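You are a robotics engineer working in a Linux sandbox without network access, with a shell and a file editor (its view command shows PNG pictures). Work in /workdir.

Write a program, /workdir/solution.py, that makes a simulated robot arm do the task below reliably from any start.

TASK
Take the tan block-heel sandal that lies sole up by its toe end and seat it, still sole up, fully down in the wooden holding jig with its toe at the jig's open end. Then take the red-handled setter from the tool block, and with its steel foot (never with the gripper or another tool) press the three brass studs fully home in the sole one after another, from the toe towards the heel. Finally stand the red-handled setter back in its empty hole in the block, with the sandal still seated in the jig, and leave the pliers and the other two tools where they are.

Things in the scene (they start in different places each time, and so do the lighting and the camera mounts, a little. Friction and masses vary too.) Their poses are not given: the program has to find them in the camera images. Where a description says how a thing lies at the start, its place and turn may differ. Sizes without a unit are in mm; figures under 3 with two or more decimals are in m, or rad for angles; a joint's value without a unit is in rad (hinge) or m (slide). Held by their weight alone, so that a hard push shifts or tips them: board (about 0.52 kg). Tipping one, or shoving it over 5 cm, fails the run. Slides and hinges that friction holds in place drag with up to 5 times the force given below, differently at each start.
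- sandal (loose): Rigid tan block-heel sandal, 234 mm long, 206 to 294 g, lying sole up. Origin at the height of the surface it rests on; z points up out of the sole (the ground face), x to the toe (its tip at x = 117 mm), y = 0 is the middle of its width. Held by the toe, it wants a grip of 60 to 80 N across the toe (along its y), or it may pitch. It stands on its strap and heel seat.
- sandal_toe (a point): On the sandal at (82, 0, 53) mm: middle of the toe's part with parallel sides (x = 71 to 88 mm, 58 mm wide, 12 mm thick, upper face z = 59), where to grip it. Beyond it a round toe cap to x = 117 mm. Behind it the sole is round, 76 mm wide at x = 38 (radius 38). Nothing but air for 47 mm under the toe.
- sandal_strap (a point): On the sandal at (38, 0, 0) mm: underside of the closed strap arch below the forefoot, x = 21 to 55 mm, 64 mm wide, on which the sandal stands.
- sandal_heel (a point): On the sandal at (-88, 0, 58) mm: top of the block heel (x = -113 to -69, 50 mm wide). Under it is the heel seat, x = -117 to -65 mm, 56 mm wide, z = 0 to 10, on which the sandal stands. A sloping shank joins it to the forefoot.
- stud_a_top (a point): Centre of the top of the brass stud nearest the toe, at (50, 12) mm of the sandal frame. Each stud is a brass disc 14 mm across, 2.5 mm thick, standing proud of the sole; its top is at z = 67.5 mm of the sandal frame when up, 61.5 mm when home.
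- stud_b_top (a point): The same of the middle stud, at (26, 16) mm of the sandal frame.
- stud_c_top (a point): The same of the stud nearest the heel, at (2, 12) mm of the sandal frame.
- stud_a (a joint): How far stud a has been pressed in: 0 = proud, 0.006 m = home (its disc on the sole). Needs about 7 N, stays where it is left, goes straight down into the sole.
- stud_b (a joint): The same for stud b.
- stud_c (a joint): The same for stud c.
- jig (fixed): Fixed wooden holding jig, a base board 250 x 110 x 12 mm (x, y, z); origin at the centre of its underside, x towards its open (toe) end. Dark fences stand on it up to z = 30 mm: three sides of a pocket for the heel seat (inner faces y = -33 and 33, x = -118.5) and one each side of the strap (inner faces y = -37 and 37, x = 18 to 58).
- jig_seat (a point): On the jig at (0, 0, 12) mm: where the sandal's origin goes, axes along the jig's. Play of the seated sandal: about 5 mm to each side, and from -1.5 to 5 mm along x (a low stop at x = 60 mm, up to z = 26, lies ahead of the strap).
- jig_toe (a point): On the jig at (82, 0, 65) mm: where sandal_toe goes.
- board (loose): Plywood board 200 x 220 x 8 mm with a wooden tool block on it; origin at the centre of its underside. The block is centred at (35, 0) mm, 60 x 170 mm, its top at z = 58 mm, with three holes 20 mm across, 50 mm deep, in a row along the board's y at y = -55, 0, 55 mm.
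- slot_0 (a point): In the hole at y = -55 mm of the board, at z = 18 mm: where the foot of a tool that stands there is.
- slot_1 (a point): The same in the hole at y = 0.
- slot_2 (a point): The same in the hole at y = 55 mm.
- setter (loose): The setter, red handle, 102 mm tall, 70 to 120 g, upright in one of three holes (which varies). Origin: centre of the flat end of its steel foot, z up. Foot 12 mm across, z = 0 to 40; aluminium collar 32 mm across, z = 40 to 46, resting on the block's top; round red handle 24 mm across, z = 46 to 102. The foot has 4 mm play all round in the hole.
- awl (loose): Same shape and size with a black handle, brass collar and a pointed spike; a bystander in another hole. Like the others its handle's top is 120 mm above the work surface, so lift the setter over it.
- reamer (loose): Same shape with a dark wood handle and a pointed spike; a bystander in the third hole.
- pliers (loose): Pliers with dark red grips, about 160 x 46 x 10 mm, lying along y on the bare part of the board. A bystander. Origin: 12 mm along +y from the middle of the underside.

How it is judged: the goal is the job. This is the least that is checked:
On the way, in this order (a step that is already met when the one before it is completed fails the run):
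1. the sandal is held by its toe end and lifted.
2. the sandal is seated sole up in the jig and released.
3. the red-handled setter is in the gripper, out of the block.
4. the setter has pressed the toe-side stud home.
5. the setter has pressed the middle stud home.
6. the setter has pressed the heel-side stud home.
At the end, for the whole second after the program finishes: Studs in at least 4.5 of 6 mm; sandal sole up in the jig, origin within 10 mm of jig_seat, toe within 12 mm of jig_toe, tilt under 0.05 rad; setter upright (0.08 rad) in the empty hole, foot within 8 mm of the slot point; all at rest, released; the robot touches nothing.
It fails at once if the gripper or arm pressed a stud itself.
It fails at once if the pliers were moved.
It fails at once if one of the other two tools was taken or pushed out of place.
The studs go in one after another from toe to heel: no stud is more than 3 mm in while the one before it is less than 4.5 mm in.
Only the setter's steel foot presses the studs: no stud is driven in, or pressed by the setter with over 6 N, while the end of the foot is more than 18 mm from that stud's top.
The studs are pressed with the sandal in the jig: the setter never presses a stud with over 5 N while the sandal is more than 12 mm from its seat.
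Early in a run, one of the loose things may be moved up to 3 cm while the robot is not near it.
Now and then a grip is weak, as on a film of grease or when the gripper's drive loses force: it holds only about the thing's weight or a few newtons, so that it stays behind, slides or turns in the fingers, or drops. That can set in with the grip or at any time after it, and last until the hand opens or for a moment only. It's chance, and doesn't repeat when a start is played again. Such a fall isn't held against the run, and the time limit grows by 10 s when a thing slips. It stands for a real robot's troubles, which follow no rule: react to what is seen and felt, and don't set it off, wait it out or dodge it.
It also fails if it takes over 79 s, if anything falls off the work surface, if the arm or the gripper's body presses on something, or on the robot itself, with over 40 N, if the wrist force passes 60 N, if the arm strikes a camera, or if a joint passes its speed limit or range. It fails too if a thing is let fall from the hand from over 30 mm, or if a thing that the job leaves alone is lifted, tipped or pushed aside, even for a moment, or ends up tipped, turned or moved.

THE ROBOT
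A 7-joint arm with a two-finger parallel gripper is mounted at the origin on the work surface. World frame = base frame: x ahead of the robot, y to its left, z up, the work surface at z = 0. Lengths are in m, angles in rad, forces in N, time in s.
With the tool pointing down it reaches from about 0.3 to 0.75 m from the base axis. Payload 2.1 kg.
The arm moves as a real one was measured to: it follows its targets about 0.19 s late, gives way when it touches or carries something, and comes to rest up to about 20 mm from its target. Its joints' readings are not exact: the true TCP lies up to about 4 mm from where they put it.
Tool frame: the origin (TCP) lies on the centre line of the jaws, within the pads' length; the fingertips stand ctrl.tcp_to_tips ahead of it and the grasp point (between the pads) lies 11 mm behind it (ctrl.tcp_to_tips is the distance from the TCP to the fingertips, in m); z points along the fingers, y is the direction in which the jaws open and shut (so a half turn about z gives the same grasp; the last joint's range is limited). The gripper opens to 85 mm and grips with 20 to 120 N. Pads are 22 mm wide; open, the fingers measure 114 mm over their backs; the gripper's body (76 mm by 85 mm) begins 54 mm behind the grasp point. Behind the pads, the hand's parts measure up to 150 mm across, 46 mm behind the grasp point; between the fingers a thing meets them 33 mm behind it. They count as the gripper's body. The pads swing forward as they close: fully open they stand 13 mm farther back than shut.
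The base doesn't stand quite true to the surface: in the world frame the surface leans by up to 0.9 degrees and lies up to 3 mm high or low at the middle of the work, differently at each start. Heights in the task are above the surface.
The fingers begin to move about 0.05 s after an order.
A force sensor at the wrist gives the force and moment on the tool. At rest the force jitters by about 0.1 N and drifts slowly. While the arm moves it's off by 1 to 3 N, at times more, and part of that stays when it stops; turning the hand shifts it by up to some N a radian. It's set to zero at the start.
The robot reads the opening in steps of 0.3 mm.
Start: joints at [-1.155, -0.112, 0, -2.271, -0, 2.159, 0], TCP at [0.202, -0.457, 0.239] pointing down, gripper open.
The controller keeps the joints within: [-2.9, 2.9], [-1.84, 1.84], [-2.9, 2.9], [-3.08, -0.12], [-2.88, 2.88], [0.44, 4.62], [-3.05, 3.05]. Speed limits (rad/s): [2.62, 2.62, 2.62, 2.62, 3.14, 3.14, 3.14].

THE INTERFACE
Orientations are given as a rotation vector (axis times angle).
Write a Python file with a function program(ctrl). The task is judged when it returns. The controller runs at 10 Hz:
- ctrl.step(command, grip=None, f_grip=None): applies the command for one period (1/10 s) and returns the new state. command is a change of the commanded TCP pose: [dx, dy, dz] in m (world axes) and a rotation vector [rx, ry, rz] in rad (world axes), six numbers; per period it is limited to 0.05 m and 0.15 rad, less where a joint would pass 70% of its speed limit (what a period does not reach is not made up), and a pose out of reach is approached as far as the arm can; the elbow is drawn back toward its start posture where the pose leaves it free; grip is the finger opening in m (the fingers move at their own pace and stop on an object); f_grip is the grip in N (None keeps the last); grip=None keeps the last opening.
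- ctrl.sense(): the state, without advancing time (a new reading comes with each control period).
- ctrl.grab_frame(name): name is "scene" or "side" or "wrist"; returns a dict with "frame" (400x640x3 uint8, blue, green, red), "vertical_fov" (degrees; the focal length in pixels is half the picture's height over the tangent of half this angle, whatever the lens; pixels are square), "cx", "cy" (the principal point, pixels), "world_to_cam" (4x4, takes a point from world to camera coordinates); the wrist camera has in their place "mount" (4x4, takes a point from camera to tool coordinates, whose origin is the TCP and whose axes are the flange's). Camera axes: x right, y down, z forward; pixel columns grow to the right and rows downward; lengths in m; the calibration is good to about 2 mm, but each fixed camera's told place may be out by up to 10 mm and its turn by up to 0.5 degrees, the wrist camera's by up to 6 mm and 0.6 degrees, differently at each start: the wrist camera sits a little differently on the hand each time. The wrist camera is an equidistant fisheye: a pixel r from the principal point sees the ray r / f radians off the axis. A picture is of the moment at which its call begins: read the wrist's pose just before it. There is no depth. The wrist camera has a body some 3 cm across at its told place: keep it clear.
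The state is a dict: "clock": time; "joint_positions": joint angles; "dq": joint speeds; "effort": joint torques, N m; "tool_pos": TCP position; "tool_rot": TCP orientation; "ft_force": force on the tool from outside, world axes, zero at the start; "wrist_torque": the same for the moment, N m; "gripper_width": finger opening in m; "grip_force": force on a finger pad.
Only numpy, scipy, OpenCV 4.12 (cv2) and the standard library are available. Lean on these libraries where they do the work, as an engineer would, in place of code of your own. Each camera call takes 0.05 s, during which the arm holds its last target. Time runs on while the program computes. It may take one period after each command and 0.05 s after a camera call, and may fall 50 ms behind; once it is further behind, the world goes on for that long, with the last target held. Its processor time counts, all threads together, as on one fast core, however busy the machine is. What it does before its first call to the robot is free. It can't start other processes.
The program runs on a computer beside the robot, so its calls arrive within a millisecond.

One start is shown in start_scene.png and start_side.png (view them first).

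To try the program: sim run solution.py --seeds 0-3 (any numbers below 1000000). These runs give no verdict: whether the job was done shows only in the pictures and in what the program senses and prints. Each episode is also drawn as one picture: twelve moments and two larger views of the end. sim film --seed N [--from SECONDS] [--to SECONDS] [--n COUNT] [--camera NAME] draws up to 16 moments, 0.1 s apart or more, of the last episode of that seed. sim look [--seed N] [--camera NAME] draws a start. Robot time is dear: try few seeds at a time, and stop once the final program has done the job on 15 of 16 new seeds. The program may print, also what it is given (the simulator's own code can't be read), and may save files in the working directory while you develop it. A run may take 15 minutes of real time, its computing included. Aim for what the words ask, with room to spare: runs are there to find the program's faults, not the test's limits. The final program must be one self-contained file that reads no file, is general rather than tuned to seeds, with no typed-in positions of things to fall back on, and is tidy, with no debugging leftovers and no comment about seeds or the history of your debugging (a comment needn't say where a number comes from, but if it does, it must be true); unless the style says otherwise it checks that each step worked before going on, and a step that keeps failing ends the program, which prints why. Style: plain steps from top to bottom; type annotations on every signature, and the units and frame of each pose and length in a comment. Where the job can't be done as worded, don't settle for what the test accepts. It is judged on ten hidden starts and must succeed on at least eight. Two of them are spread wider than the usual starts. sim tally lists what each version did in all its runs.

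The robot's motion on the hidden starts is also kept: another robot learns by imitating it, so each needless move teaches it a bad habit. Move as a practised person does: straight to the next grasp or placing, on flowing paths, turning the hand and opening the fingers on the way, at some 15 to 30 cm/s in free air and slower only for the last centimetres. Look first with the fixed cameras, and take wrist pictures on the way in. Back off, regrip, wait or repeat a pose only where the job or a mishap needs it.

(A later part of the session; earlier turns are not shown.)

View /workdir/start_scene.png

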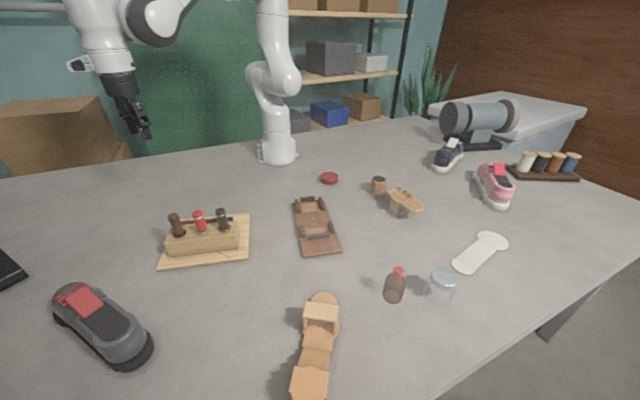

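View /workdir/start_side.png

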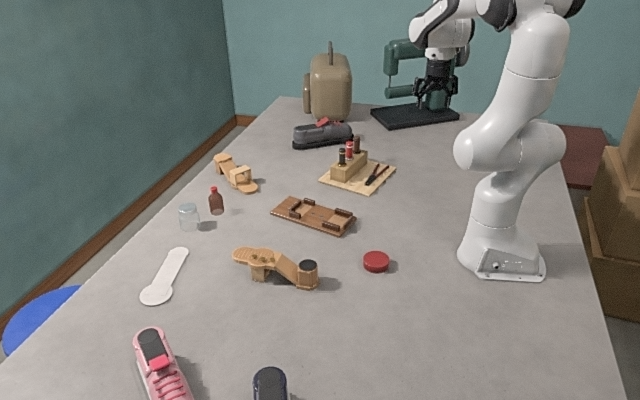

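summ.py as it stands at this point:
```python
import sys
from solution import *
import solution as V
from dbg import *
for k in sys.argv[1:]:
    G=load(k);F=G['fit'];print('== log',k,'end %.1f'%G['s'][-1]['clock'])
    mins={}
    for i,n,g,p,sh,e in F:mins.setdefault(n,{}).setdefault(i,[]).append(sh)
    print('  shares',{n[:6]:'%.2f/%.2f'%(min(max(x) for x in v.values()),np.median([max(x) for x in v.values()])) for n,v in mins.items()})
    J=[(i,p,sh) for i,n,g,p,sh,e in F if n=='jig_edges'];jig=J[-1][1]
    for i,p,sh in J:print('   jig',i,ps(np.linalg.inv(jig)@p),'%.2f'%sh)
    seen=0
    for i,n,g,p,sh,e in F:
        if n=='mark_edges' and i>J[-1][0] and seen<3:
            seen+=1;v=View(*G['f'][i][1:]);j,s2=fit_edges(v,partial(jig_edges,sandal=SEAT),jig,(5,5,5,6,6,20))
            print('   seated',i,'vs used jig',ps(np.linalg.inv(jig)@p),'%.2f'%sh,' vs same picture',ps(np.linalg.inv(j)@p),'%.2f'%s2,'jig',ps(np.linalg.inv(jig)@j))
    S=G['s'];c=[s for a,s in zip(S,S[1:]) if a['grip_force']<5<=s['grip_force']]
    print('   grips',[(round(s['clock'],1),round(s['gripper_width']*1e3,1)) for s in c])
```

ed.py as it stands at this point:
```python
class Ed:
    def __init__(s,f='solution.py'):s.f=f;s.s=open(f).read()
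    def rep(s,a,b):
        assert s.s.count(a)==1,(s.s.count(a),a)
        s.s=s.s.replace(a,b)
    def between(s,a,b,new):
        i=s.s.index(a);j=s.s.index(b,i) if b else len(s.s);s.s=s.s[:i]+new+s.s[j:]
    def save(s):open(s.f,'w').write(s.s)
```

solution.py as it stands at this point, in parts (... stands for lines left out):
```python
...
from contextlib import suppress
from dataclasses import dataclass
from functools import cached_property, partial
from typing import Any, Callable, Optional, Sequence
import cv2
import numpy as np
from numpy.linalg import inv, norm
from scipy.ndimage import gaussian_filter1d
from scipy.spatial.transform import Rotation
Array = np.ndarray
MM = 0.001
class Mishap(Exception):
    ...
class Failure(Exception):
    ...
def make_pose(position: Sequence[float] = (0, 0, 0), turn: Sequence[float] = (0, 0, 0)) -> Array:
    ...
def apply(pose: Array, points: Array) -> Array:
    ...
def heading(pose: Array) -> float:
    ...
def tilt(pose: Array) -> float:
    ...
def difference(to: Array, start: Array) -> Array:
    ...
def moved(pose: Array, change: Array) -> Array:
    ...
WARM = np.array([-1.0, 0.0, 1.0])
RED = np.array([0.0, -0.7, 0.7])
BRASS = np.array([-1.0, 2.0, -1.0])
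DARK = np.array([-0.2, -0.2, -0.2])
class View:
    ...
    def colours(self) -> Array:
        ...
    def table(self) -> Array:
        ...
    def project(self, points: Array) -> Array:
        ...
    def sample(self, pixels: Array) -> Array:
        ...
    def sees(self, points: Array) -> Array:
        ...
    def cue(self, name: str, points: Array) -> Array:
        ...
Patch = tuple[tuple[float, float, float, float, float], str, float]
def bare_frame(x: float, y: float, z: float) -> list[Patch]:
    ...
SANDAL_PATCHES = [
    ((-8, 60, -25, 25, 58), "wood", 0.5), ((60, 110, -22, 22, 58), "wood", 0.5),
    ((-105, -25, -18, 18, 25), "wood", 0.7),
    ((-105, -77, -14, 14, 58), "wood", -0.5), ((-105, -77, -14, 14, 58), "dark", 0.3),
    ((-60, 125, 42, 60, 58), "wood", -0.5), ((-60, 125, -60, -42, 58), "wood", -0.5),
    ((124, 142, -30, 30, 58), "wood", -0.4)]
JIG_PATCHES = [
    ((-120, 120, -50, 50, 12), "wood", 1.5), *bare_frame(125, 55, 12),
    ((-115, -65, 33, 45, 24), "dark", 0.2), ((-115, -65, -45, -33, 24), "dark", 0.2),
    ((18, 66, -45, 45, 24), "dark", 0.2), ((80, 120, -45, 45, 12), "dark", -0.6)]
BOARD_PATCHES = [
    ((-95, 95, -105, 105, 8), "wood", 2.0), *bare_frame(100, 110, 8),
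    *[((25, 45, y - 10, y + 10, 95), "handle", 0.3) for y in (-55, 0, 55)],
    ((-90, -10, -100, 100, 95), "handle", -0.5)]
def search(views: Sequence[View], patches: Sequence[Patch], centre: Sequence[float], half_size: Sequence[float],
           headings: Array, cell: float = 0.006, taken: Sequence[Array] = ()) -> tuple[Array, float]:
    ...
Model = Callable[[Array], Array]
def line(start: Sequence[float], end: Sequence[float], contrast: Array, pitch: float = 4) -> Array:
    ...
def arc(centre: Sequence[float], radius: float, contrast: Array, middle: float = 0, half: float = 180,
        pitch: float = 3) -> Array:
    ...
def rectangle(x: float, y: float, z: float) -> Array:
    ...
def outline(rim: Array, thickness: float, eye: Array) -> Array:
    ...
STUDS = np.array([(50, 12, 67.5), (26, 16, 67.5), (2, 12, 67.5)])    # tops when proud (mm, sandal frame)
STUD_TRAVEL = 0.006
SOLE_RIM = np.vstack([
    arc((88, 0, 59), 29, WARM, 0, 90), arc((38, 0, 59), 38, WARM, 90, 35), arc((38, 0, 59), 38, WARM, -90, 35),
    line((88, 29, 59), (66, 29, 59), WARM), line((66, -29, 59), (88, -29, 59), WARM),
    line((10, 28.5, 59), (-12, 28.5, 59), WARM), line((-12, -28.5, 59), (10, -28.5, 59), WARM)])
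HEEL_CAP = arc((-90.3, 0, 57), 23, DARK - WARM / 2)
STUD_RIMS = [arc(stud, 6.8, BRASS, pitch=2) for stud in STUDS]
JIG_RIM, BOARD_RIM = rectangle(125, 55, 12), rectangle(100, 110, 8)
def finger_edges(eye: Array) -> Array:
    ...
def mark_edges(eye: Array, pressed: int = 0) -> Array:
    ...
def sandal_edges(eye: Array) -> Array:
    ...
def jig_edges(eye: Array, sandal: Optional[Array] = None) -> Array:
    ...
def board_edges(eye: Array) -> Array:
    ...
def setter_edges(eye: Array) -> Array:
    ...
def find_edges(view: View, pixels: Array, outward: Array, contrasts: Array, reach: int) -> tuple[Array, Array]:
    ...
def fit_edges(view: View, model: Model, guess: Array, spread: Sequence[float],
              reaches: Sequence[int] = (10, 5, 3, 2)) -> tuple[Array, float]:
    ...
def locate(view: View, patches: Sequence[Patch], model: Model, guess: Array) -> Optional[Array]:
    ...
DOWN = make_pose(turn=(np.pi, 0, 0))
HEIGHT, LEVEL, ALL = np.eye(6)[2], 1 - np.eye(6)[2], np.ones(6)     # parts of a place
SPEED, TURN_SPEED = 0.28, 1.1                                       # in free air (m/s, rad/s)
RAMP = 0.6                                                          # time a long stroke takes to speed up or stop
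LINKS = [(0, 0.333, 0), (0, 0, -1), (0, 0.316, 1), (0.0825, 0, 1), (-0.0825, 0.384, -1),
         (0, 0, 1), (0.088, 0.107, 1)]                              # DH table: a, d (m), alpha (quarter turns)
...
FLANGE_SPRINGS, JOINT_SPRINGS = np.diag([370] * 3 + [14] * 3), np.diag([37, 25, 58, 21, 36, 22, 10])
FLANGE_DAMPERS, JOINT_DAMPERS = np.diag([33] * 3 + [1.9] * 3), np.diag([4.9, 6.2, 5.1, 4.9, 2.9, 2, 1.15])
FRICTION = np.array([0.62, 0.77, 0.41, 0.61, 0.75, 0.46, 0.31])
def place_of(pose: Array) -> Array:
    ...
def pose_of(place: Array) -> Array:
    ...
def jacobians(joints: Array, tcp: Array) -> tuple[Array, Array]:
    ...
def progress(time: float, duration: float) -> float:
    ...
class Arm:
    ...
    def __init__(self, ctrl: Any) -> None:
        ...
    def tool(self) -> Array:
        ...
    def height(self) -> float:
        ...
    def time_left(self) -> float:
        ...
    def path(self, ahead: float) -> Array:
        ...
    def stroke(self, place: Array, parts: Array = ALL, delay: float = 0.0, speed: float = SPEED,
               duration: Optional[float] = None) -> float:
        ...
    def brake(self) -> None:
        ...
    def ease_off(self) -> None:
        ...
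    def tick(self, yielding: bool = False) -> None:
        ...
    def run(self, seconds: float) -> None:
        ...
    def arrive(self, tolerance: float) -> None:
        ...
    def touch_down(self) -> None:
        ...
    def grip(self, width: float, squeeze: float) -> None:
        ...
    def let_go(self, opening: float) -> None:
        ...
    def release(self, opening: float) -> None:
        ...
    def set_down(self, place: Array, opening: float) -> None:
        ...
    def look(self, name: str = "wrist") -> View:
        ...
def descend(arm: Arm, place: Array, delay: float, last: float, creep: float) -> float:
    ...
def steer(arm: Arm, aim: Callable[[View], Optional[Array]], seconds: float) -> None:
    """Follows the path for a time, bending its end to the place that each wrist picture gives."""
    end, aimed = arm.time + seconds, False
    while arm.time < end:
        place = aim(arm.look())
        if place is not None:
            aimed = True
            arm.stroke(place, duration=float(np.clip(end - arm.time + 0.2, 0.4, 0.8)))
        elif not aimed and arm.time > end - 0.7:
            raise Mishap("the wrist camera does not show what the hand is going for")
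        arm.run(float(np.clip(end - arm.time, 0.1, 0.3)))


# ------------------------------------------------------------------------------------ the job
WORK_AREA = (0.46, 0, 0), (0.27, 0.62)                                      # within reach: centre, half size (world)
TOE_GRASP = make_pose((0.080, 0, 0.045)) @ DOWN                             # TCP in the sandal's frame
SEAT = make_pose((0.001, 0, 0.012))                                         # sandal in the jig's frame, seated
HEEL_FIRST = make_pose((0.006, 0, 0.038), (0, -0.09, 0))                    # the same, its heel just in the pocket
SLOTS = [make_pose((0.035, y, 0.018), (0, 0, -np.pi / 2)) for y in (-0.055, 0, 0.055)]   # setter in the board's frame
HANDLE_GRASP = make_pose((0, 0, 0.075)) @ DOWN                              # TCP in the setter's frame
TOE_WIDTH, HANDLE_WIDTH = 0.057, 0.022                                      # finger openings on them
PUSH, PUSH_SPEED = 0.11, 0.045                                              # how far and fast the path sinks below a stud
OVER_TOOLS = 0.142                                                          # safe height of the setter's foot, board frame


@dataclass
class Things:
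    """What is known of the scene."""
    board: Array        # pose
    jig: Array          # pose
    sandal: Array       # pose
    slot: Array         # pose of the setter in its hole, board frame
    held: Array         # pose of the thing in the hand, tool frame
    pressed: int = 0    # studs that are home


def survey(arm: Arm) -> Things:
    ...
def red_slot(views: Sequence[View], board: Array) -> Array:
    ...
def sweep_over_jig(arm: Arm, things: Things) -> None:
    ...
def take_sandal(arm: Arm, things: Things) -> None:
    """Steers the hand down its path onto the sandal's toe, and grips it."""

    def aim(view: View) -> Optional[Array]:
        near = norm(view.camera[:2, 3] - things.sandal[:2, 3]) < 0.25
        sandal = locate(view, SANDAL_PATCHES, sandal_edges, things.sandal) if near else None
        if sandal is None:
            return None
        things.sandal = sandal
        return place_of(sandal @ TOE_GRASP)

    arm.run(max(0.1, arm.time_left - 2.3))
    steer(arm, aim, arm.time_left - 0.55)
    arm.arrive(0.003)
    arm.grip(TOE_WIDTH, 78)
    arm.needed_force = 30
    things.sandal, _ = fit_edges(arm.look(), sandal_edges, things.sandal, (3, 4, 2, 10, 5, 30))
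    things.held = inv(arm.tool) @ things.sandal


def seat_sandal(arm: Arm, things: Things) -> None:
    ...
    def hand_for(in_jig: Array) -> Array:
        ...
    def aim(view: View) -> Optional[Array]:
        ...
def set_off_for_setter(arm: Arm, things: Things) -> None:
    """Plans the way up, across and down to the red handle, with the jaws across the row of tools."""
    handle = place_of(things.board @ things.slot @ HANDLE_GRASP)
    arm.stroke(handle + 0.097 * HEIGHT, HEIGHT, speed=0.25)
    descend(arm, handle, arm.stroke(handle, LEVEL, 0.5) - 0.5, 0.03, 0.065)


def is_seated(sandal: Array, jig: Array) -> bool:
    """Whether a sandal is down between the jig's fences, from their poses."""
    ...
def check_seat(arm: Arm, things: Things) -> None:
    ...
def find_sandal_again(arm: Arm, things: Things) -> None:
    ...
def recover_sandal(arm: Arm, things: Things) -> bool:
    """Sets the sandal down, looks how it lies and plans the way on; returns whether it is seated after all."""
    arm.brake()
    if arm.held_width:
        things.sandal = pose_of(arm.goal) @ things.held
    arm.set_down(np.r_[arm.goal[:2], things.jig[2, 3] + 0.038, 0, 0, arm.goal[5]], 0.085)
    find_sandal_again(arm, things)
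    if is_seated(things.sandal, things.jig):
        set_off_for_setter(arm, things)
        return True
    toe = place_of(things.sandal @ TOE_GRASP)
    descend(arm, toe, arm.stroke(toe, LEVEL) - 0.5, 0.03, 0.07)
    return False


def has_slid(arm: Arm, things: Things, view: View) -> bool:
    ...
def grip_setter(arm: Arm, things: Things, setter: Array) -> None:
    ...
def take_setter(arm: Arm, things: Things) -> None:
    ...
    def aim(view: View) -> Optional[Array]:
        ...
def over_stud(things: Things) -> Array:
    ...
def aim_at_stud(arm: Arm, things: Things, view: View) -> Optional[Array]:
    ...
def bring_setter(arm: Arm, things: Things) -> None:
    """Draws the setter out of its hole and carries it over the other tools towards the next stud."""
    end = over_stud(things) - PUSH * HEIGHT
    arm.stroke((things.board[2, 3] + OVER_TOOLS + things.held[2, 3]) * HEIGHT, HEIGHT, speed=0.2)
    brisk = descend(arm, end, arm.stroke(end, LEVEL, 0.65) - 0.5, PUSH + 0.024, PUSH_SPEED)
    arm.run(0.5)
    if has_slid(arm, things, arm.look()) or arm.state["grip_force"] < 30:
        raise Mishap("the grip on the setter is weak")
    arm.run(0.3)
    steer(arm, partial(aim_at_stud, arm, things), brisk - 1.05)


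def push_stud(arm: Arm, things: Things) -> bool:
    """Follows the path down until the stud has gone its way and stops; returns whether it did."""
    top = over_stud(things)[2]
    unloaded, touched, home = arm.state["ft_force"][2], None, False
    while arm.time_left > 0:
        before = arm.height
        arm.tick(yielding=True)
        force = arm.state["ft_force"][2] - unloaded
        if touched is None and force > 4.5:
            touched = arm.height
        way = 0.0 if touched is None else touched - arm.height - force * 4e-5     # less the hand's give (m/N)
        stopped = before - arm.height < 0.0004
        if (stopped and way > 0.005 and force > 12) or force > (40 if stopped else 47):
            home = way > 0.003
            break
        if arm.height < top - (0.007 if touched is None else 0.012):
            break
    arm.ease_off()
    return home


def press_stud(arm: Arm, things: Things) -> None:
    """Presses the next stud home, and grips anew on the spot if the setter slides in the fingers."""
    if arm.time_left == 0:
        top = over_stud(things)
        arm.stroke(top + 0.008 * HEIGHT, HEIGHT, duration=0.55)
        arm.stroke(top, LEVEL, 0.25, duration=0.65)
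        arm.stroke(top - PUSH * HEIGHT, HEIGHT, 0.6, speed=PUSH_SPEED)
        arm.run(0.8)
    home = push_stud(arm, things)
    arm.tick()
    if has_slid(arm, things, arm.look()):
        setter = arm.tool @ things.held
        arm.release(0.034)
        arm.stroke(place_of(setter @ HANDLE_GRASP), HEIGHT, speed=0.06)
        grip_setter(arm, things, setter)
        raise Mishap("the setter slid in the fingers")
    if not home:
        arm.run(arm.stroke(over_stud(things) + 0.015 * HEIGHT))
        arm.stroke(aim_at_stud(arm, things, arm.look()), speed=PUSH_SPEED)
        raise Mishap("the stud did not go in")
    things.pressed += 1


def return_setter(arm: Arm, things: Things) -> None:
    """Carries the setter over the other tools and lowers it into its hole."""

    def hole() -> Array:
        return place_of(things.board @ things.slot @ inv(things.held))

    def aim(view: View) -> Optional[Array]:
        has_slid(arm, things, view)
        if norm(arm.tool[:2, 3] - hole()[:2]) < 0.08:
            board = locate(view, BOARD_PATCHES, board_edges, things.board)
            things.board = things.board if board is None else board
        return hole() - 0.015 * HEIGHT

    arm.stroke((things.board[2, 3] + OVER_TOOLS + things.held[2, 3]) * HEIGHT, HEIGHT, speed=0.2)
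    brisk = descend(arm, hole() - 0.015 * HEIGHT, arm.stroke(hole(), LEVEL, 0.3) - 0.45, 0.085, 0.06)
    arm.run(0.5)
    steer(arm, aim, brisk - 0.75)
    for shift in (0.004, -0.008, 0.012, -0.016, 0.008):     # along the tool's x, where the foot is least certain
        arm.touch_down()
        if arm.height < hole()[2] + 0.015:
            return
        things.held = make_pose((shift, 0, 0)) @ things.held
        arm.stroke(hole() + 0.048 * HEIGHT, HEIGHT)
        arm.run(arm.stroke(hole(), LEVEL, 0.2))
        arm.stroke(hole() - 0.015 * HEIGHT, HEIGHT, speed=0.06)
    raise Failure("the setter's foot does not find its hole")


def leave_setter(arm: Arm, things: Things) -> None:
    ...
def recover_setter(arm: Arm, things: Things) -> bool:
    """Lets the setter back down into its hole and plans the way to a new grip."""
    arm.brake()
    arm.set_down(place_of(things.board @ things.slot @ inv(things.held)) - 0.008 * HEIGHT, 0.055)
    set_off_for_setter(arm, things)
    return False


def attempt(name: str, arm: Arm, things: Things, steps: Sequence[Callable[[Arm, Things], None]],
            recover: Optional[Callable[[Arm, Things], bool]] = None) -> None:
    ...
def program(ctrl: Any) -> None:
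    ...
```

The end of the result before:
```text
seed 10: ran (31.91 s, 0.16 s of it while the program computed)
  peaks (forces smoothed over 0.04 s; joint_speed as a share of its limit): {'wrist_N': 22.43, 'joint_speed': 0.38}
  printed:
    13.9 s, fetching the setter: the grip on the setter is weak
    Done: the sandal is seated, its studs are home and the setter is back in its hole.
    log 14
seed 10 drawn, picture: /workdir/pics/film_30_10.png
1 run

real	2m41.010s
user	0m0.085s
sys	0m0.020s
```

```bash
cd /workdir && python3 show.py 14 s 5.5 19.5;python3 show.py 14 f 5.5 19.5 | uniq; python3 summ.py 14
```

View /workdir/pics/film_30_10.png

```text
 5.51    511.8  338.7   44.9 |e   0  -1  -0  -0   4  -2 |F   0.4  -0.4   0.1 |M  0.04  0.08  0.02 |65.9 0
 5.61    513.4  338.4   45.3 |e   2  -1   0  -3  -3  -1 |F  -0.5  -0.2   0.5 |M  0.29  0.29 -0.14 |56.2 82
 5.76    513.4  338.7   45.4 |e   2  -1   0  -7  -6  -1 |F  -0.0  -2.1   1.2 |M -0.33  0.06  0.09 |56.2 82
 5.86    512.9  339.4   45.8 |e   1   0  -0  -2  -2   0 |F   0.9  -1.5  -1.4 |M -0.21 -0.01  0.17 |56.2 83
 5.96    512.3  339.8   48.6 |e   1   1  -3   5   4   2 |F   0.5  -0.5  -3.6 |M  0.09 -0.19  0.02 |56.2 83
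 6.06    512.7  339.3   56.7 |e   1   0  -5   6   4   1 |F  -0.5  -0.7  -2.8 |M  0.08 -0.20  0.01 |56.2 83
 6.21    513.5  338.6   77.3 |e   2  -1  -3   3  -1   1 |F  -0.5  -0.8  -2.8 |M  0.09 -0.20  0.00 |56.2 83
 6.31    512.9  337.7   90.1 |e   1   0  -4   4  -3   2 |F   0.4  -0.4  -3.0 |M  0.20 -0.14  0.00 |56.2 83
 6.41    512.8  331.6   99.1 |e  -1   0  -4   4  -2   5 |F  -0.3   0.2  -1.9 |M  0.20 -0.08  0.00 |56.2 83
 6.56    516.6  310.7  105.3 |e  -0  -3  -2   1  -3   6 |F  -0.6  -0.8  -2.2 |M  0.10 -0.16  0.02 |56.2 83
 6.66    519.3  293.6  106.6 |e  -2   1  -1  -1   2  -3 |F   0.8  -0.3  -3.3 |M  0.21 -0.11  0.00 |56.2 83
 6.76    523.9  271.9  107.2 |e  -2   5  -0   2   4   1 |F  -0.7   0.2  -2.4 |M  0.25 -0.10  0.01 |56.2 83
 6.91    533.5  227.9  107.5 |e   0  -4  -0   3   3   5 |F   0.2  -2.0  -1.8 |M -0.07 -0.18  0.03 |56.2 83
 7.01    538.1  202.6  107.6 |e  -1  -2  -0   0   5  -8 |F   0.1  -0.9  -2.8 |M  0.04 -0.11  0.01 |56.2 83
 7.11    542.1  179.9  107.9 |e  -2   3   0   3   6  -2 |F   0.1  -0.1  -3.6 |M  0.14 -0.07  0.03 |56.2 83
 7.26    549.9  142.0  108.1 |e  -1  -1   0   8   5   5 |F   1.6  -4.2  -2.7 |M -0.07 -0.10  0.03 |56.2 83
 7.36    554.0  121.1  107.9 |e  -2   2   0   4   5  -8 |F   0.5  -2.3  -2.1 |M -0.05 -0.08  0.01 |56.2 83
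 7.46    557.4  106.1  107.6 |e  -2   4  -0   3   4  -5 |F   0.9  -0.8  -2.9 |M -0.02 -0.06  0.04 |56.2 83
 7.61    560.7   92.0  107.5 |e  -1   3  -0   5   2   3 |F   0.5  -1.4  -2.2 |M -0.03 -0.05  0.01 |56.2 83
 7.71    561.7   87.8  107.5 |e  -1   2   0   3   1  -0 |F   0.8  -1.6  -2.0 |M  0.00 -0.03  0.04 |56.2 83
 7.86    561.6   87.3  105.6 |e  -0   0   1   3  -1  -2 |F   0.4  -1.0  -2.0 |M  0.06 -0.02  0.02 |56.2 83
 7.96 Y  560.9   88.1  102.6 |e  -0   0   1   3  -1  -0 |F   0.1  -1.2  -1.9 |M  0.07 -0.01  0.03 |56.2 83
 8.06 Y  560.6   88.7   98.8 |e  -0   1   1   3   0   0 |F   0.2  -0.7  -2.4 |M  0.08 -0.00  0.02 |56.2 83
 8.16 Y  560.8   88.7   94.6 |e  -0   1   1   3   1   0 |F   0.3   0.2  -1.9 |M  0.06 -0.00  0.03 |56.2 83
 8.26 Y  560.8   88.3   90.2 |e  -0   0   1   2   1  -1 |F   0.6  -0.5  -1.5 |M  0.08 -0.08  0.04 |56.2 83
 8.36 Y  559.4   87.4   85.4 |e  -2  -1   0  -1   6   2 |F  -0.3  -0.8  -1.8 |M  0.04  0.04  0.03 |56.2 83
 8.46 Y  559.0   87.3   80.9 |e  -2  -1   0   1   1   3 |F   0.0  -1.1  -2.5 |M  0.06 -0.03  0.01 |56.2 83
 8.56 Y  559.6   88.2   76.7 |e  -1   0   0   7  -7   3 |F   0.1  -0.8  -2.3 |M  0.11 -0.07  0.03 |56.2 83
 8.66 Y  560.8   89.2   72.2 |e   0   2   1   9  -9   3 |F   0.3  -0.8  -1.3 |M  0.15 -0.13  0.02 |56.2 83
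 8.76 Y  562.1   89.6   67.1 |e   2   2   1   3  -6   3 |F   0.6  -0.6  -2.4 |M  0.20 -0.25  0.00 |56.2 83
 8.86 Y  561.2   88.9   61.6 |e   1   1   0  -1   0   2 |F  -0.1  -0.3  -2.8 |M  0.19 -0.10  0.01 |56.2 83
 8.96 Y  561.7   88.2   57.2 |e   1   1   1  -0  -1   1 |F  -0.2  -0.7  -2.4 |M  0.18 -0.17  0.01 |56.2 83
 9.06 Y  562.4   88.5   54.4 |e   2   1   3   0  -4   1 |F  -0.1  -2.6   3.6 |M -0.77  0.25  0.03 |56.2 83
 9.16    562.2   88.3   53.9 |e   2   1  -0  -0  -3   1 |F   0.5  -0.9   0.3 |M  0.07  0.08  0.01 |62.0 0
 9.26    562.0   87.6   53.6 |e   2   0  -1  -0  -2  -0 |F   0.2  -1.3  -0.4 |M  0.04  0.08  0.03 |75.9 0
 9.36    562.6   87.2   54.7 |e   2  -0   0  -1  -4  -1 |F   0.7  -1.2  -0.4 |M  0.04  0.05  0.03 |85.0 0
 9.46    562.3   87.0   56.8 |e   2  -0   2  -1  -3  -1 |F   0.5  -1.2  -0.9 |M  0.04  0.06  0.02 |85.0 0
 9.56    561.2   86.6   61.2 |e   1  -1   3  -3   1  -1 |F  -0.0  -0.6  -1.1 |M  0.04  0.06  0.02 |85.0 0
 9.66    561.0   86.2   69.6 |e   0  -1   3  -4   1  -2 |F   0.8  -0.3  -0.6 |M  0.03  0.05  0.03 |85.0 0
 9.76    560.8   85.8   83.1 |e   0  -2   2  -5   0  -2 |F   0.5  -1.1  -0.6 |M  0.03  0.04  0.02 |85.0 0
 9.86    560.1   85.3  101.8 |e  -0  -2   1  -5   1  -3 |F  -0.8  -0.7  -0.1 |M  0.05  0.07  0.01 |85.0 0
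 9.96    560.5   85.2  124.4 |e  -0  -2   0  -5   0  -6 |F  -0.5  -0.8  -0.1 |M  0.06  0.08  0.02 |85.0 0
10.06    562.1   83.2  147.3 |e   1  -2   0  -3  -3  -4 |F  -0.3  -0.8  -0.2 |M  0.08  0.07  0.02 |85.0 0
10.16    563.9   77.0  166.3 |e   1  -2   0  -3  -5  -5 |F  -0.1  -0.2   1.0 |M  0.09  0.07  0.03 |85.0 0
10.31    567.6   62.3  183.7 |e   0  -3   1  -2  -4  -6 |F  -0.0  -1.3   0.8 |M  0.02  0.06  0.02 |79.5 0
10.41    570.6   51.9  188.1 |e  -2   1  -0  -0  -2  16 |F   1.8  -0.6  -0.8 |M  0.09  0.06  0.03 |65.9 0
10.51    574.6   38.1  191.0 |e  -3   5   1   0  -1  15 |F   0.5  -2.2  -0.3 |M  0.09  0.09  0.03 |55.1 0
10.61    581.3   19.6  192.6 |e  -2   4   3  -1  -1   3 |F   0.6  -1.3  -0.8 |M  0.06  0.05  0.01 |55.1 0
10.71    588.4   -1.0  192.5 |e  -1   1   2  -1  -1   0 |F  -0.4  -2.4   0.1 |M  0.02  0.03  0.05 |55.1 0
10.81    594.3  -20.0  190.7 |e  -1  -1   1  -1   1   2 |F   0.1  -1.7   1.2 |M  0.01  0.03  0.03 |55.1 0
10.91    599.8  -36.7  189.2 |e  -1   0  -1  -1   3   0 |F  -0.2   0.3  -0.8 |M  0.04  0.02  0.01 |55.1 0
11.01    605.9  -52.9  189.3 |e  -0   2  -1  -3   3  -1 |F   0.1   0.7  -1.4 |M  0.07  0.01  0.01 |55.1 0
11.11    612.1  -70.3  190.2 |e   0   2   0  -3   2  -1 |F  -0.6  -0.5   1.3 |M  0.06  0.02  0.02 |55.1 0
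11.26    620.1  -97.2  190.3 |e   1  -3   0  -3   2  -9 |F   0.7  -1.2  -0.0 |M -0.04 -0.00  0.02 |55.1 0
11.36    624.4 -111.0  189.5 |e  -0   1  -0  -3   3  11 |F  -0.8  -1.0   0.3 |M  0.06  0.01  0.02 |55.1 0
11.46    630.0 -125.9  189.6 |e  -1   4  -0  -3   3   5 |F  -0.0   0.7  -0.6 |M  0.08  0.01  0.02 |55.1 0
11.61    639.2 -153.8  190.5 |e   1  -2   1  -5   1 -14 |F   1.1  -1.4   1.2 |M -0.03 -0.02  0.02 |55.1 0
11.71    643.6 -169.6  190.1 |e   0   0   0  -4   3  11 |F  -1.0  -0.5   0.1 |M -0.00  0.01 -0.00 |55.1 0
11.81    648.2 -183.8  188.9 |e  -0   2  -1  -3   3   7 |F  -0.4  -0.3   0.3 |M  0.00 -0.00 -0.00 |55.1 0
11.96    654.6 -203.0  183.5 |e   1   0  -2  -5   1  -9 |F   1.2  -1.2   0.1 |M -0.06 -0.08 -0.00 |55.1 0
12.06    656.4 -211.1  177.2 |e  -0   1  -1  -4   4   1 |F  -0.1  -0.2   0.2 |M -0.01 -0.03  0.01 |55.1 0
12.16    657.0 -216.6  167.6 |e  -1   1   1  -4   5   5 |F   0.9  -0.9   0.7 |M -0.02 -0.01  0.01 |55.1 0
12.31    658.5 -220.3  148.0 |e  -0  -1  -1  -2   4   1 |F  -0.5  -1.0  -0.4 |M  0.01 -0.01  0.01 |55.1 0
12.41    658.8 -220.5  135.9 |e  -0  -1   1  -0   4   1 |F  -0.4  -0.2   0.4 |M  0.02 -0.02  0.02 |55.1 0
12.51    659.4 -219.6  124.9 |e   0  -0   3   1   2   2 |F  -0.9  -0.9   0.3 |M  0.01 -0.03  0.01 |55.1 0
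12.66    659.6 -218.3  110.1 |e   0   1  -0   3   1   4 |F   0.2  -0.2  -1.0 |M  0.03 -0.01  0.00 |55.1 0
12.81    659.6 -218.0  101.2 |e   0   1  -1   5   1   3 |F   0.5  -0.1  -0.2 |M  0.02 -0.02  0.01 |55.1 0
12.91    660.0 -218.0   97.9 |e   0   1   1   5  -1   0 |F   0.7  -0.2   0.6 |M  0.02 -0.02 -0.00 |55.1 0
13.01    660.3 -218.1   94.9 |e   0   1   2   3  -1  -1 |F   0.2   0.1  -0.2 |M  0.01 -0.03  0.00 |55.1 0
13.11    660.1 -218.2   92.1 |e  -0   0   1   0   1   1 |F  -0.2   0.0   0.1 |M  0.02 -0.02  0.00 |55.1 0
13.21    659.8 -217.9   90.3 |e  -0   1  -0   1   2   3 |F  -0.4   0.0   0.0 |M  0.03 -0.02  0.00 |49.0 0
13.31    659.8 -217.5   89.9 |e  -0   1  -0   4   2   2 |F  -0.1   0.0  -0.2 |M  0.03 -0.04 -0.00 |34.3 0
13.41    659.8 -218.0   90.1 |e  -0   1  -0   5   1   1 |F   0.5  -0.4   0.5 |M -0.07 -0.18 -0.00 |21.9 98
13.51    659.5 -219.2   90.3 |e  -1  -1  -0   0   2   0 |F  -0.2  -0.0  -0.7 |M -0.01 -0.02 -0.01 |21.9 98
13.61    659.3 -219.3   90.2 |e  -1  -1  -0  -3   4  -0 |F  -0.1  -0.2  -0.2 |M -0.00 -0.03 -0.00 |21.9 98
13.71    660.0 -218.3   91.2 |e  -0   0  -2  -2   2   0 |F  -0.3   0.1  -1.4 |M  0.04 -0.03  0.00 |23.5 17
13.81    661.0 -218.1   96.4 |e   1   1  -3  -1  -1   2 |F  -0.4  -0.4  -2.0 |M  0.05 -0.04  0.01 |23.5 14
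13.91    661.0 -219.5  107.7 |e   1  -1  -3  -4   1   3 |F   0.2  -0.1  -1.2 |M  0.03 -0.01  0.00 |23.5 14
14.06 Y  661.6 -220.5  133.2 |e   1  -2   6  -8  -0  -1 |F  -1.2  -0.0   0.3 |M -0.01 -0.03  0.01 |23.5 14
14.16 Y  663.1 -219.4  143.3 |e   3  -1   8  -6  -9  -1 |F  -0.1  -0.1   1.0 |M  0.01 -0.06 -0.00 |23.5 14
14.26 Y  662.0 -217.8  141.7 |e   2   1   5   1  -7  -1 |F   0.1   0.3  -0.5 |M  0.02 -0.08  0.00 |23.5 14
14.36 Y  658.5 -217.1  135.4 |e  -2   1   1   8   2  -3 |F  -0.9   0.2  -0.5 |M  0.03  0.01  0.01 |23.5 14
14.46 Y  658.0 -218.0  128.3 |e  -2   0  -1   8   4  -4 |F  -0.3  -0.9  -1.3 |M -0.01 -0.03  0.01 |23.5 14
14.56 Y  660.0 -218.5  120.9 |e  -0  -0  -1   4  -2  -3 |F  -0.5   0.3  -0.7 |M -0.02 -0.06  0.00 |23.5 14
14.66 Y  660.3 -217.4  113.0 |e   0   1  -1   4  -2  -1 |F  -0.1   0.1  -1.2 |M  0.01 -0.03  0.01 |23.5 14
14.76 Y  659.9 -216.3  105.2 |e  -0   2  -1   5   1   0 |F  -0.0   0.3  -1.2 |M  0.04 -0.03  0.00 |23.5 14
14.86 Y  660.1 -216.8   98.2 |e   0   1  -0   5  -1  -0 |F   0.4   0.2  -1.3 |M  0.02 -0.04  0.01 |23.5 14
14.96 Y  660.3 -218.0   92.1 |e   0  -0   0   3  -2  -1 |F   0.1   0.1  -1.0 |M -0.00 -0.04 -0.00 |23.5 14
15.06 Y  660.1 -218.6   87.6 |e   0  -1   1   0  -1   1 |F  -0.1   0.1   1.1 |M  0.00 -0.03 -0.00 |23.5 14
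15.16 Y  660.2 -218.5   86.3 |e   0  -1   2  -2  -0   2 |F  -0.2  -0.3   0.9 |M -0.08  0.07  0.01 |23.5 14
15.26 Y  660.3 -218.1   86.3 |e   0  -1   4  -2  -0   1 |F  -0.6  -0.2   1.0 |M -0.09  0.01  0.00 |23.5 14
15.36 Y  660.3 -217.9   86.2 |e   0  -0   4  -0  -1  -0 |F  -0.4  -0.4   1.3 |M -0.09  0.04  0.01 |23.5 14
15.46    660.2 -217.9   86.0 |e   0  -0  -0   1  -1  -0 |F  -0.3  -0.0  -0.1 |M  0.01 -0.03  0.01 |29.6 0
15.56    660.1 -217.9   85.9 |e   0  -0  -0   0  -0   2 |F  -0.0  -0.3  -0.1 |M  0.01 -0.04  0.01 |44.3 0
15.66    660.1 -217.8   85.9 |e   0  -0  -0  -1   1   2 |F  -0.0  -0.1  -0.2 |M  0.01 -0.03  0.00 |54.8 0
15.81    660.7 -217.3   86.9 |e   1   0  -0  -2  -1  -0 |F  -0.0  -0.4  -0.9 |M  0.02 -0.03  0.01 |55.1 0
15.91    660.9 -217.2   90.3 |e   1   0  -2  -1  -2  -0 |F  -0.1  -0.6  -0.9 |M  0.03 -0.04  0.01 |55.1 0
16.01    660.2 -217.8   99.6 |e   0  -0  -3  -2   1   2 |F   0.2  -0.4  -0.4 |M  0.02 -0.03  0.00 |55.1 0
16.16    661.2 -219.0  125.4 |e   1  -1   2  -6   0   4 |F   1.6  -0.9   0.5 |M  0.00 -0.05  0.01 |55.1 0
16.26    661.4 -218.7  141.6 |e   1  -1  -0  -5  -4   2 |F   0.3  -0.3   0.9 |M  0.00 -0.05  0.01 |55.1 0
16.36    660.6 -218.0  153.1 |e   0   0  -3  -3  -4  -0 |F  -0.7  -0.2   1.3 |M  0.02 -0.02  0.01 |55.1 0
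16.51    659.9 -218.5  158.9 |e  -0   0  -3  -2  -2  -1 |F   0.3   0.1   0.7 |M -0.01 -0.09 -0.00 |55.1 0
16.61    659.6 -218.4  156.6 |e  -1   0   1   0   0  -0 |F  -0.3   0.3   1.4 |M  0.02 -0.02  0.01 |55.1 0
16.71    659.8 -218.3  148.6 |e  -1   1   5   2  -1  -0 |F  -0.6   0.3   1.9 |M  0.03 -0.03  0.02 |55.1 0
16.86    658.8 -218.3  128.5 |e  -1   1   2   4   2  -0 |F  -0.3   0.1   0.0 |M  0.02 -0.01  0.00 |55.1 0
16.96    658.6 -218.6  116.9 |e  -2   0   1   4   4  -0 |F  -0.1  -1.1  -0.9 |M  0.02 -0.03  0.01 |55.1 0
17.06    659.2 -219.1  108.5 |e  -1  -0   1   2   3  -1 |F  -0.6   0.6  -0.5 |M  0.01 -0.05  0.00 |55.1 0
17.21    659.7 -219.4  100.1 |e  -0  -0   0  -0   2  -1 |F  -0.3   0.9  -0.0 |M  0.01 -0.03  0.00 |55.1 0
17.31    659.9 -219.1   96.7 |e  -0  -0   1   0   2  -1 |F  -0.8  -0.1  -0.5 |M  0.01 -0.05  0.01 |55.1 0
17.41    660.5 -218.7   93.9 |e   0   0   2   1   1  -0 |F   0.2  -0.4   0.6 |M  0.03 -0.05  0.02 |55.1 0
17.51    660.8 -218.5   91.6 |e   0   0   1   1   0  -1 |F   0.2   0.3  -0.6 |M  0.03 -0.06 -0.00 |55.1 0
17.61    660.4 -218.9   90.5 |e   0   0   0   1   1  -1 |F  -0.4  -0.2  -0.7 |M  0.02 -0.04  0.00 |49.0 0
17.71    660.3 -219.2   90.4 |e  -0  -0   0   0   2  -0 |F  -0.3  -0.3  -0.2 |M  0.02 -0.03  0.00 |34.3 0
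17.81    660.6 -219.1   90.9 |e   0  -0   1  -0   1   0 |F   0.5  -0.3   0.5 |M -0.05 -0.13 -0.00 |21.9 98
17.91    660.4 -218.8   90.8 |e   0   0   1   1   1   0 |F  -0.2  -0.7   1.9 |M -0.11 -0.06  0.00 |21.9 98
18.01    660.4 -218.8   90.8 |e   0   0   1   1   1   0 |F  -0.0  -0.3   0.2 |M  0.04 -0.09  0.02 |21.9 98
18.11    660.6 -219.0   91.5 |e   0  -0  -1   0   0   1 |F  -0.6  -0.2  -1.6 |M  0.02 -0.06  0.01 |21.9 98
18.21    660.6 -219.2   95.8 |e   0  -0  -4  -1  -0   2 |F   0.8  -0.9  -2.1 |M  0.03 -0.04  0.01 |21.9 98
18.31    660.7 -219.3  106.4 |e   0  -0  -4  -2   1   2 |F  -1.0  -0.5  -1.9 |M  0.03 -0.03  0.02 |21.9 98
18.46    661.9 -219.2  132.5 |e   1  -0   1  -1  -2   1 |F  -1.1  -0.3  -0.1 |M  0.01 -0.06  0.00 |21.9 98
18.56    661.7 -218.9  149.5 |e   1   0  -2  -1  -4   1 |F  -0.9  -0.8  -0.9 |M  0.02 -0.05  0.02 |21.9 98
18.66    660.3 -218.0  166.3 |e  -0   1  -5  -1  -1   0 |F  -0.1  -0.6  -1.7 |M -0.02 -0.04  0.00 |21.9 98
18.81    657.8 -212.8  191.3 |e  -1   2  -2  -1  -1  -5 |F  -0.1   0.2  -1.4 |M -0.01 -0.03  0.01 |21.9 98
18.91    655.9 -206.5  203.7 |e   1  -0  -1  -1  -5  -7 |F   0.3  -1.1  -0.2 |M -0.07 -0.07  0.03 |21.9 98
19.01    649.5 -193.4  210.5 |e   1  -2  -2  -0  -2  -8 |F   0.6  -1.6  -0.9 |M -0.13 -0.08  0.02 |21.9 98
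19.16    633.6 -160.0  215.2 |e  -3   4  -0   0  10  -5 |F  -1.4   1.6  -1.6 |M  0.07 -0.01  0.01 |21.9 98
19.26    624.8 -138.3  217.5 |e  -0   0   2  -2   9  -2 |F   0.9  -0.5   0.2 |M  0.01 -0.06  0.01 |21.9 98
19.36    615.5 -115.7  218.4 |e   2  -2   3  -2   4  -3 |F   0.5  -0.1  -1.5 |M -0.04 -0.08  0.02 |21.9 98
11  5.61 sandal_e [434.1 324.6 -0.1 | -0.006 -0.007 0.165] 0.93 hand [-80.8 -0.4 44.7 | 0.001 -0.001 0.009]
12  6.06 sandal_e [434.3 325.9 9.8 | 0.004 -0.024 0.168] 0.93 hand [-79.6 -0.3 46.6 | 0.000 0.021 0.008]
13  6.41 sandal_e [435.3 316.7 51.4 | -0.000 -0.033 0.186] 0.91 hand [-79.3 -0.3 47.0 | -0.001 0.024 0.008]
14  6.76 sandal_e [448.4 248.6 59.5 | 0.000 -0.032 0.296] 0.88 hand [-79.3 -0.2 47.1 | -0.002 0.025 0.007]
15  7.11 mark_edg [471.5 145.7 60.7 | 0.007 -0.055 0.451] 1.00 hand [-79.7 -0.3 44.9 | -0.002 0.026 0.008]
16  7.46 mark_edg [493.0 63.7 58.3 | 0.005 -0.080 0.581] 1.00 hand [-79.7 -0.3 45.0 | -0.002 0.026 0.008]
16  7.46 jig_edge [494.1 40.1 -2.1 | -0.001 0.004 0.616] 1.00 hand [-95.2 20.3 104.6 | -0.006 -0.058 -0.026]
17  7.71 mark_edg [498.9 43.3 57.8 | 0.002 -0.086 0.614] 1.00 hand [-79.9 -0.3 44.8 | -0.002 0.024 0.008]
17  7.71 jig_edge [494.1 40.0 -2.1 | -0.001 0.004 0.617] 1.00 hand [-89.4 -0.2 104.2 | -0.005 -0.066 0.006]
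18 10.16 mark_edg [497.7 39.5 10.3 | -0.001 -0.010 0.617] 1.00 hand [-72.1 -5.0 157.9 | 0.004 0.035 -0.050]
19 11.11 board_ed [606.8 -182.2 0.5 | -0.007 0.003 0.363] 1.00 hand [37.5 103.3 190.9 | -0.002 0.012 -0.738]
19 11.11 setter_e [659.0 -221.0 18.7 | -0.003 -0.007 -1.208] 0.00 hand [100.2 120.6 172.4 | 0.012 0.002 0.833]
20 11.46 board_ed [606.4 -182.0 -0.4 | -0.007 0.005 0.362] 0.93 hand [20.1 55.4 190.6 | -0.004 0.006 -1.091]
20 11.46 setter_e [658.9 -220.6 17.7 | -0.005 -0.008 -1.209] 0.66 hand [84.9 49.4 172.3 | 0.006 0.004 0.480]
21 11.81 board_ed [606.2 -181.7 -1.1 | -0.007 0.007 0.361] 0.91 hand [-22.5 34.6 190.2 | -0.004 -0.001 -1.431]
21 11.81 setter_e [658.7 -220.2 16.8 | -0.008 -0.009 -1.210] 0.80 hand [36.5 7.1 172.2 | -0.002 0.005 0.140]
22 12.16 board_ed [606.5 -181.1 -1.9 | -0.006 0.013 0.361] 0.96 hand [-52.7 32.8 169.4 | 0.003 -0.002 -1.566]
22 12.16 setter_e [658.6 -219.8 15.8 | -0.013 -0.007 -1.209] 0.66 hand [2.3 -1.8 151.8 | -0.003 -0.002 0.005]
23 12.51 board_ed [606.8 -180.4 -2.0 | -0.006 0.014 0.362] 0.88 hand [-56.2 34.0 126.9 | 0.001 -0.004 -1.570]
23 12.51 setter_e [658.9 -219.4 15.5 | -0.014 -0.007 -1.209] 0.80 hand [-1.1 -0.6 109.3 | -0.004 0.001 0.001]
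24 12.66 board_ed [606.9 -180.1 -2.1 | -0.005 0.014 0.363] 0.87 hand [-55.0 34.4 112.3 | -0.001 -0.004 -1.568]
24 12.66 setter_e [659.3 -219.5 15.3 | -0.015 -0.007 -1.208] 0.91 hand [0.7 -0.3 94.8 | -0.005 0.003 0.002]
25 13.91 setter_e [660.6 -222.1 32.8 | -0.017 -0.016 -1.205] 0.81 hand [1.4 0.1 74.9 | 0.000 0.006 0.000]
26 15.66 board_ed [607.1 -179.5 -2.2 | -0.005 0.014 0.363] 0.81 hand [-54.8 34.5 88.6 | -0.003 0.001 -1.569]
26 15.66 setter_e [659.5 -219.4 15.1 | -0.015 -0.006 -1.208] 0.85 hand [1.2 0.1 70.9 | 0.001 0.004 0.002]
27 16.01 board_ed [607.2 -179.9 -2.1 | -0.005 0.014 0.362] 0.86 hand [-54.5 34.3 102.1 | -0.003 0.002 -1.569]
27 16.01 setter_e [659.7 -219.7 15.3 | -0.014 -0.006 -1.208] 0.92 hand [1.4 -0.2 84.2 | 0.002 0.004 0.002]
28 16.36 board_ed [606.8 -180.7 -2.3 | -0.005 0.016 0.361] 0.96 hand [-54.8 35.2 155.5 | 0.001 -0.004 -1.570]
28 16.36 setter_e [658.7 -220.0 15.3 | -0.017 -0.006 -1.209] 0.71 hand [0.4 0.8 137.8 | -0.004 0.000 0.001]
29 16.71 board_ed [606.9 -180.7 -2.3 | -0.005 0.017 0.361] 0.95 hand [-54.6 34.2 151.1 | 0.000 -0.004 -1.570]
29 16.71 setter_e [658.8 -220.0 15.2 | -0.017 -0.006 -1.210] 0.71 hand [0.6 -0.2 133.4 | -0.004 0.001 0.001]
30 17.06 board_ed [607.2 -180.0 -2.3 | -0.005 0.017 0.362] 0.89 hand [-55.3 32.8 111.2 | -0.002 0.001 -1.572]
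30 17.06 setter_e [659.4 -219.8 15.1 | -0.017 -0.006 -1.208] 0.89 hand [0.4 -1.6 93.4 | 0.001 0.003 -0.001]
31 18.31 setter_e [659.6 -220.6 29.9 | -0.018 -0.010 -1.206] 0.88 hand [0.3 0.1 76.5 | 0.001 0.003 0.000]
32 18.66 setter_e [659.2 -218.8 90.2 | -0.016 -0.008 -1.208] 0.94 hand [-0.1 0.0 76.2 | 0.001 0.001 0.000]
33 19.01 setter_e [648.6 -194.2 134.2 | -0.012 -0.007 -1.216] 0.88 hand [0.0 0.1 76.3 | 0.001 0.001 0.000]
34 19.36 setter_e [614.5 -115.8 142.5 | -0.011 -0.002 -1.212] 0.86 hand [-0.6 0.1 75.9 | 0.001 -0.001 -0.000]
== log 14 end 30.6
  shares {'finger': '1.00/1.00', 'jig_ed': '0.91/0.98', 'sandal': '0.87/0.93', 'mark_e': '1.00/1.00', 'board_': '0.81/0.92', 'setter': '0.00/0.84'}
   jig 3 [-0.0 -2.6 0.0 | -0.000 0.000 -0.000] 0.98
   jig 4 [0.9 -2.2 0.2 | 0.001 0.002 0.001] 0.91
   jig 5 [1.4 -1.9 0.6 | 0.003 0.004 -0.001] 0.92
   jig 16 [0.0 0.1 0.0 | -0.000 0.000 -0.001] 1.00
   jig 17 [0.0 0.0 -0.0 | -0.000 0.000 0.000] 1.00
   seated 18 vs used jig [2.5 -2.5 12.4 | 0.001 -0.013 0.001] 1.00  vs same picture [0.5 -0.5 12.7 | 0.001 -0.015 0.001] 1.00 jig [2.0 -2.0 -0.3 | -0.000 0.002 0.000]
   seated 35 vs used jig [1.4 -3.0 13.6 | 0.001 -0.011 -0.007] 1.00  vs same picture [0.9 -1.0 14.1 | 0.000 -0.015 -0.004] 0.96 jig [0.4 -1.9 -0.5 | 0.000 0.004 -0.003]
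   seated 36 vs used jig [1.2 -2.7 14.9 | 0.000 -0.009 0.004] 1.00  vs same picture [0.7 -1.2 14.6 | -0.001 -0.013 0.004] 1.00 jig [0.5 -1.5 0.2 | 0.001 0.004 -0.000]
   grips [(5.6, 56.2), (13.4, 21.9), (17.8, 21.9)]
```

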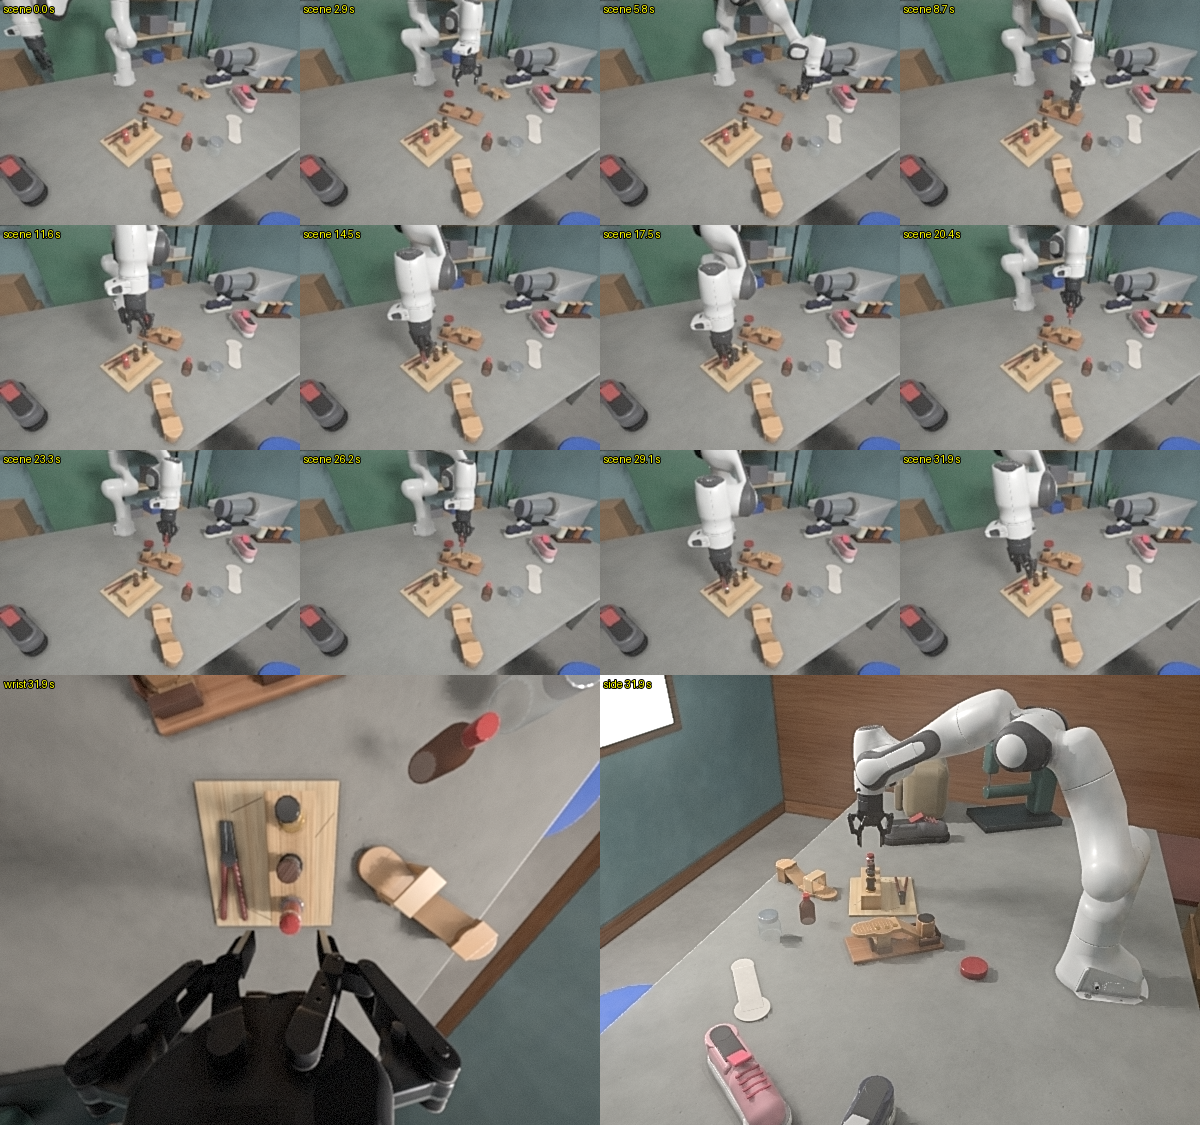

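```bash
cd /workdir && cat > e3.py <<'EOF'
from ed import Ed
e=Ed()
e.rep('''    pressed: int = 0    # studs that are home
''','''    pressed: int = 0    # studs that are home
    pushes: int = 0     # pushes on the next stud so far
''')
e.rep('''    arm.run(0.5)
    if has_slid(arm, things, arm.look()) or arm.state["grip_force"] < 30:
        raise Mishap("the grip on the setter is weak")
''','''    arm.needed_force = 30
    arm.run(0.5)
    arm.needed_force = 0.0      # from here on, the stud is the nearest place for a new grip
    if has_slid(arm, things, arm.look()):
        raise Mishap("the setter stays behind")
''')
e.rep('''            home = way > 0.003
            break
        if arm.height < top - (0.007 if touched is None else 0.012):
            break
    arm.ease_off()
''','''            home = way > 0.003 or things.pushes > 0     # an earlier push may have taken it home
            break
        if arm.height < top - 0.012:
            break
    arm.ease_off()
    things.pushes += 1
''')
e.rep('''    things.pressed += 1
''','''    things.pressed, things.pushes = things.pressed + 1, 0
''')
e.rep('''    set_off_for_setter(arm, things)
    return False
''','''    handle = place_of(things.board @ things.slot @ HANDLE_GRASP)
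    if norm(arm.goal[:2] - handle[:2]) < 0.008:
        arm.stroke(handle, speed=0.08)
    else:
        set_off_for_setter(arm, things)
    return False
''')
e.save()
EOF
python3 e3.py
cat > fault.py <<'EOF'

_p2=program;F={'weak':False,'n':0,'stage':''}
class Proxy:
    def __init__(s,c):s.c=c
    def __getattr__(s,n):return getattr(s.c,n)
    def step(s,cmd,grip=None,f_grip=None):
        if grip>0:F['weak']=False
        if F['stage']=='push' and s.c.sense()['ft_force'][2]>7:F['weak']=True;F['stage']=''
        return s.c.step(cmd,grip=0.0245 if F['weak'] else grip,f_grip=f_grip)
_bs=bring_setter;_ps=push_stud;_rs=return_setter
def bring_setter(arm,things):
    if F['n']==0:F['n']=1;F['weak']=True
    _bs(arm,things)
def push_stud(arm,things):
    if F['n']==1 and things.pressed==1:F['n']=2;F['stage']='push'
    r=_ps(arm,things);print('push',things.pressed,r,round(arm.state['clock'],1),'depth %.1f'%((over_stud(things)[2]-arm.height)*1e3));return r
def return_setter(arm,things):
    s=things.slot;things.slot=s@make_pose((0.007,0,0))
    try:_rs(arm,things)
    finally:things.slot=s
def program(ctrl):_p2(Proxy(ctrl))
EOF
cat solution.py wrap.py fault.py > devf.py; time sim run devf.py --seeds 6
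```

```text
seed 6: ran (34.14 s, 0.14 s of it while the program computed)
  peaks (forces smoothed over 0.04 s; joint_speed as a share of its limit): {'wrist_N': 41.56, 'joint_speed': 0.42}
  printed:
    12.1 s, fetching the setter: the grip went weak
    push 0 True 18.6 depth 9.8
    push 1 False 20.6 depth 19.2
    21.7 s, pressing stud b: the setter slid in the fingers
    push 1 True 24.6 depth 8.4
    push 2 True 26.8 depth 7.3
    Done: the sandal is seated, its studs are home and the setter is back in its hole.
    log 15
seed 6 drawn, picture: /workdir/pics/film_31_6.png
1 run

real	2m35.359s
user	0m0.082s
sys	0m0.027s
```

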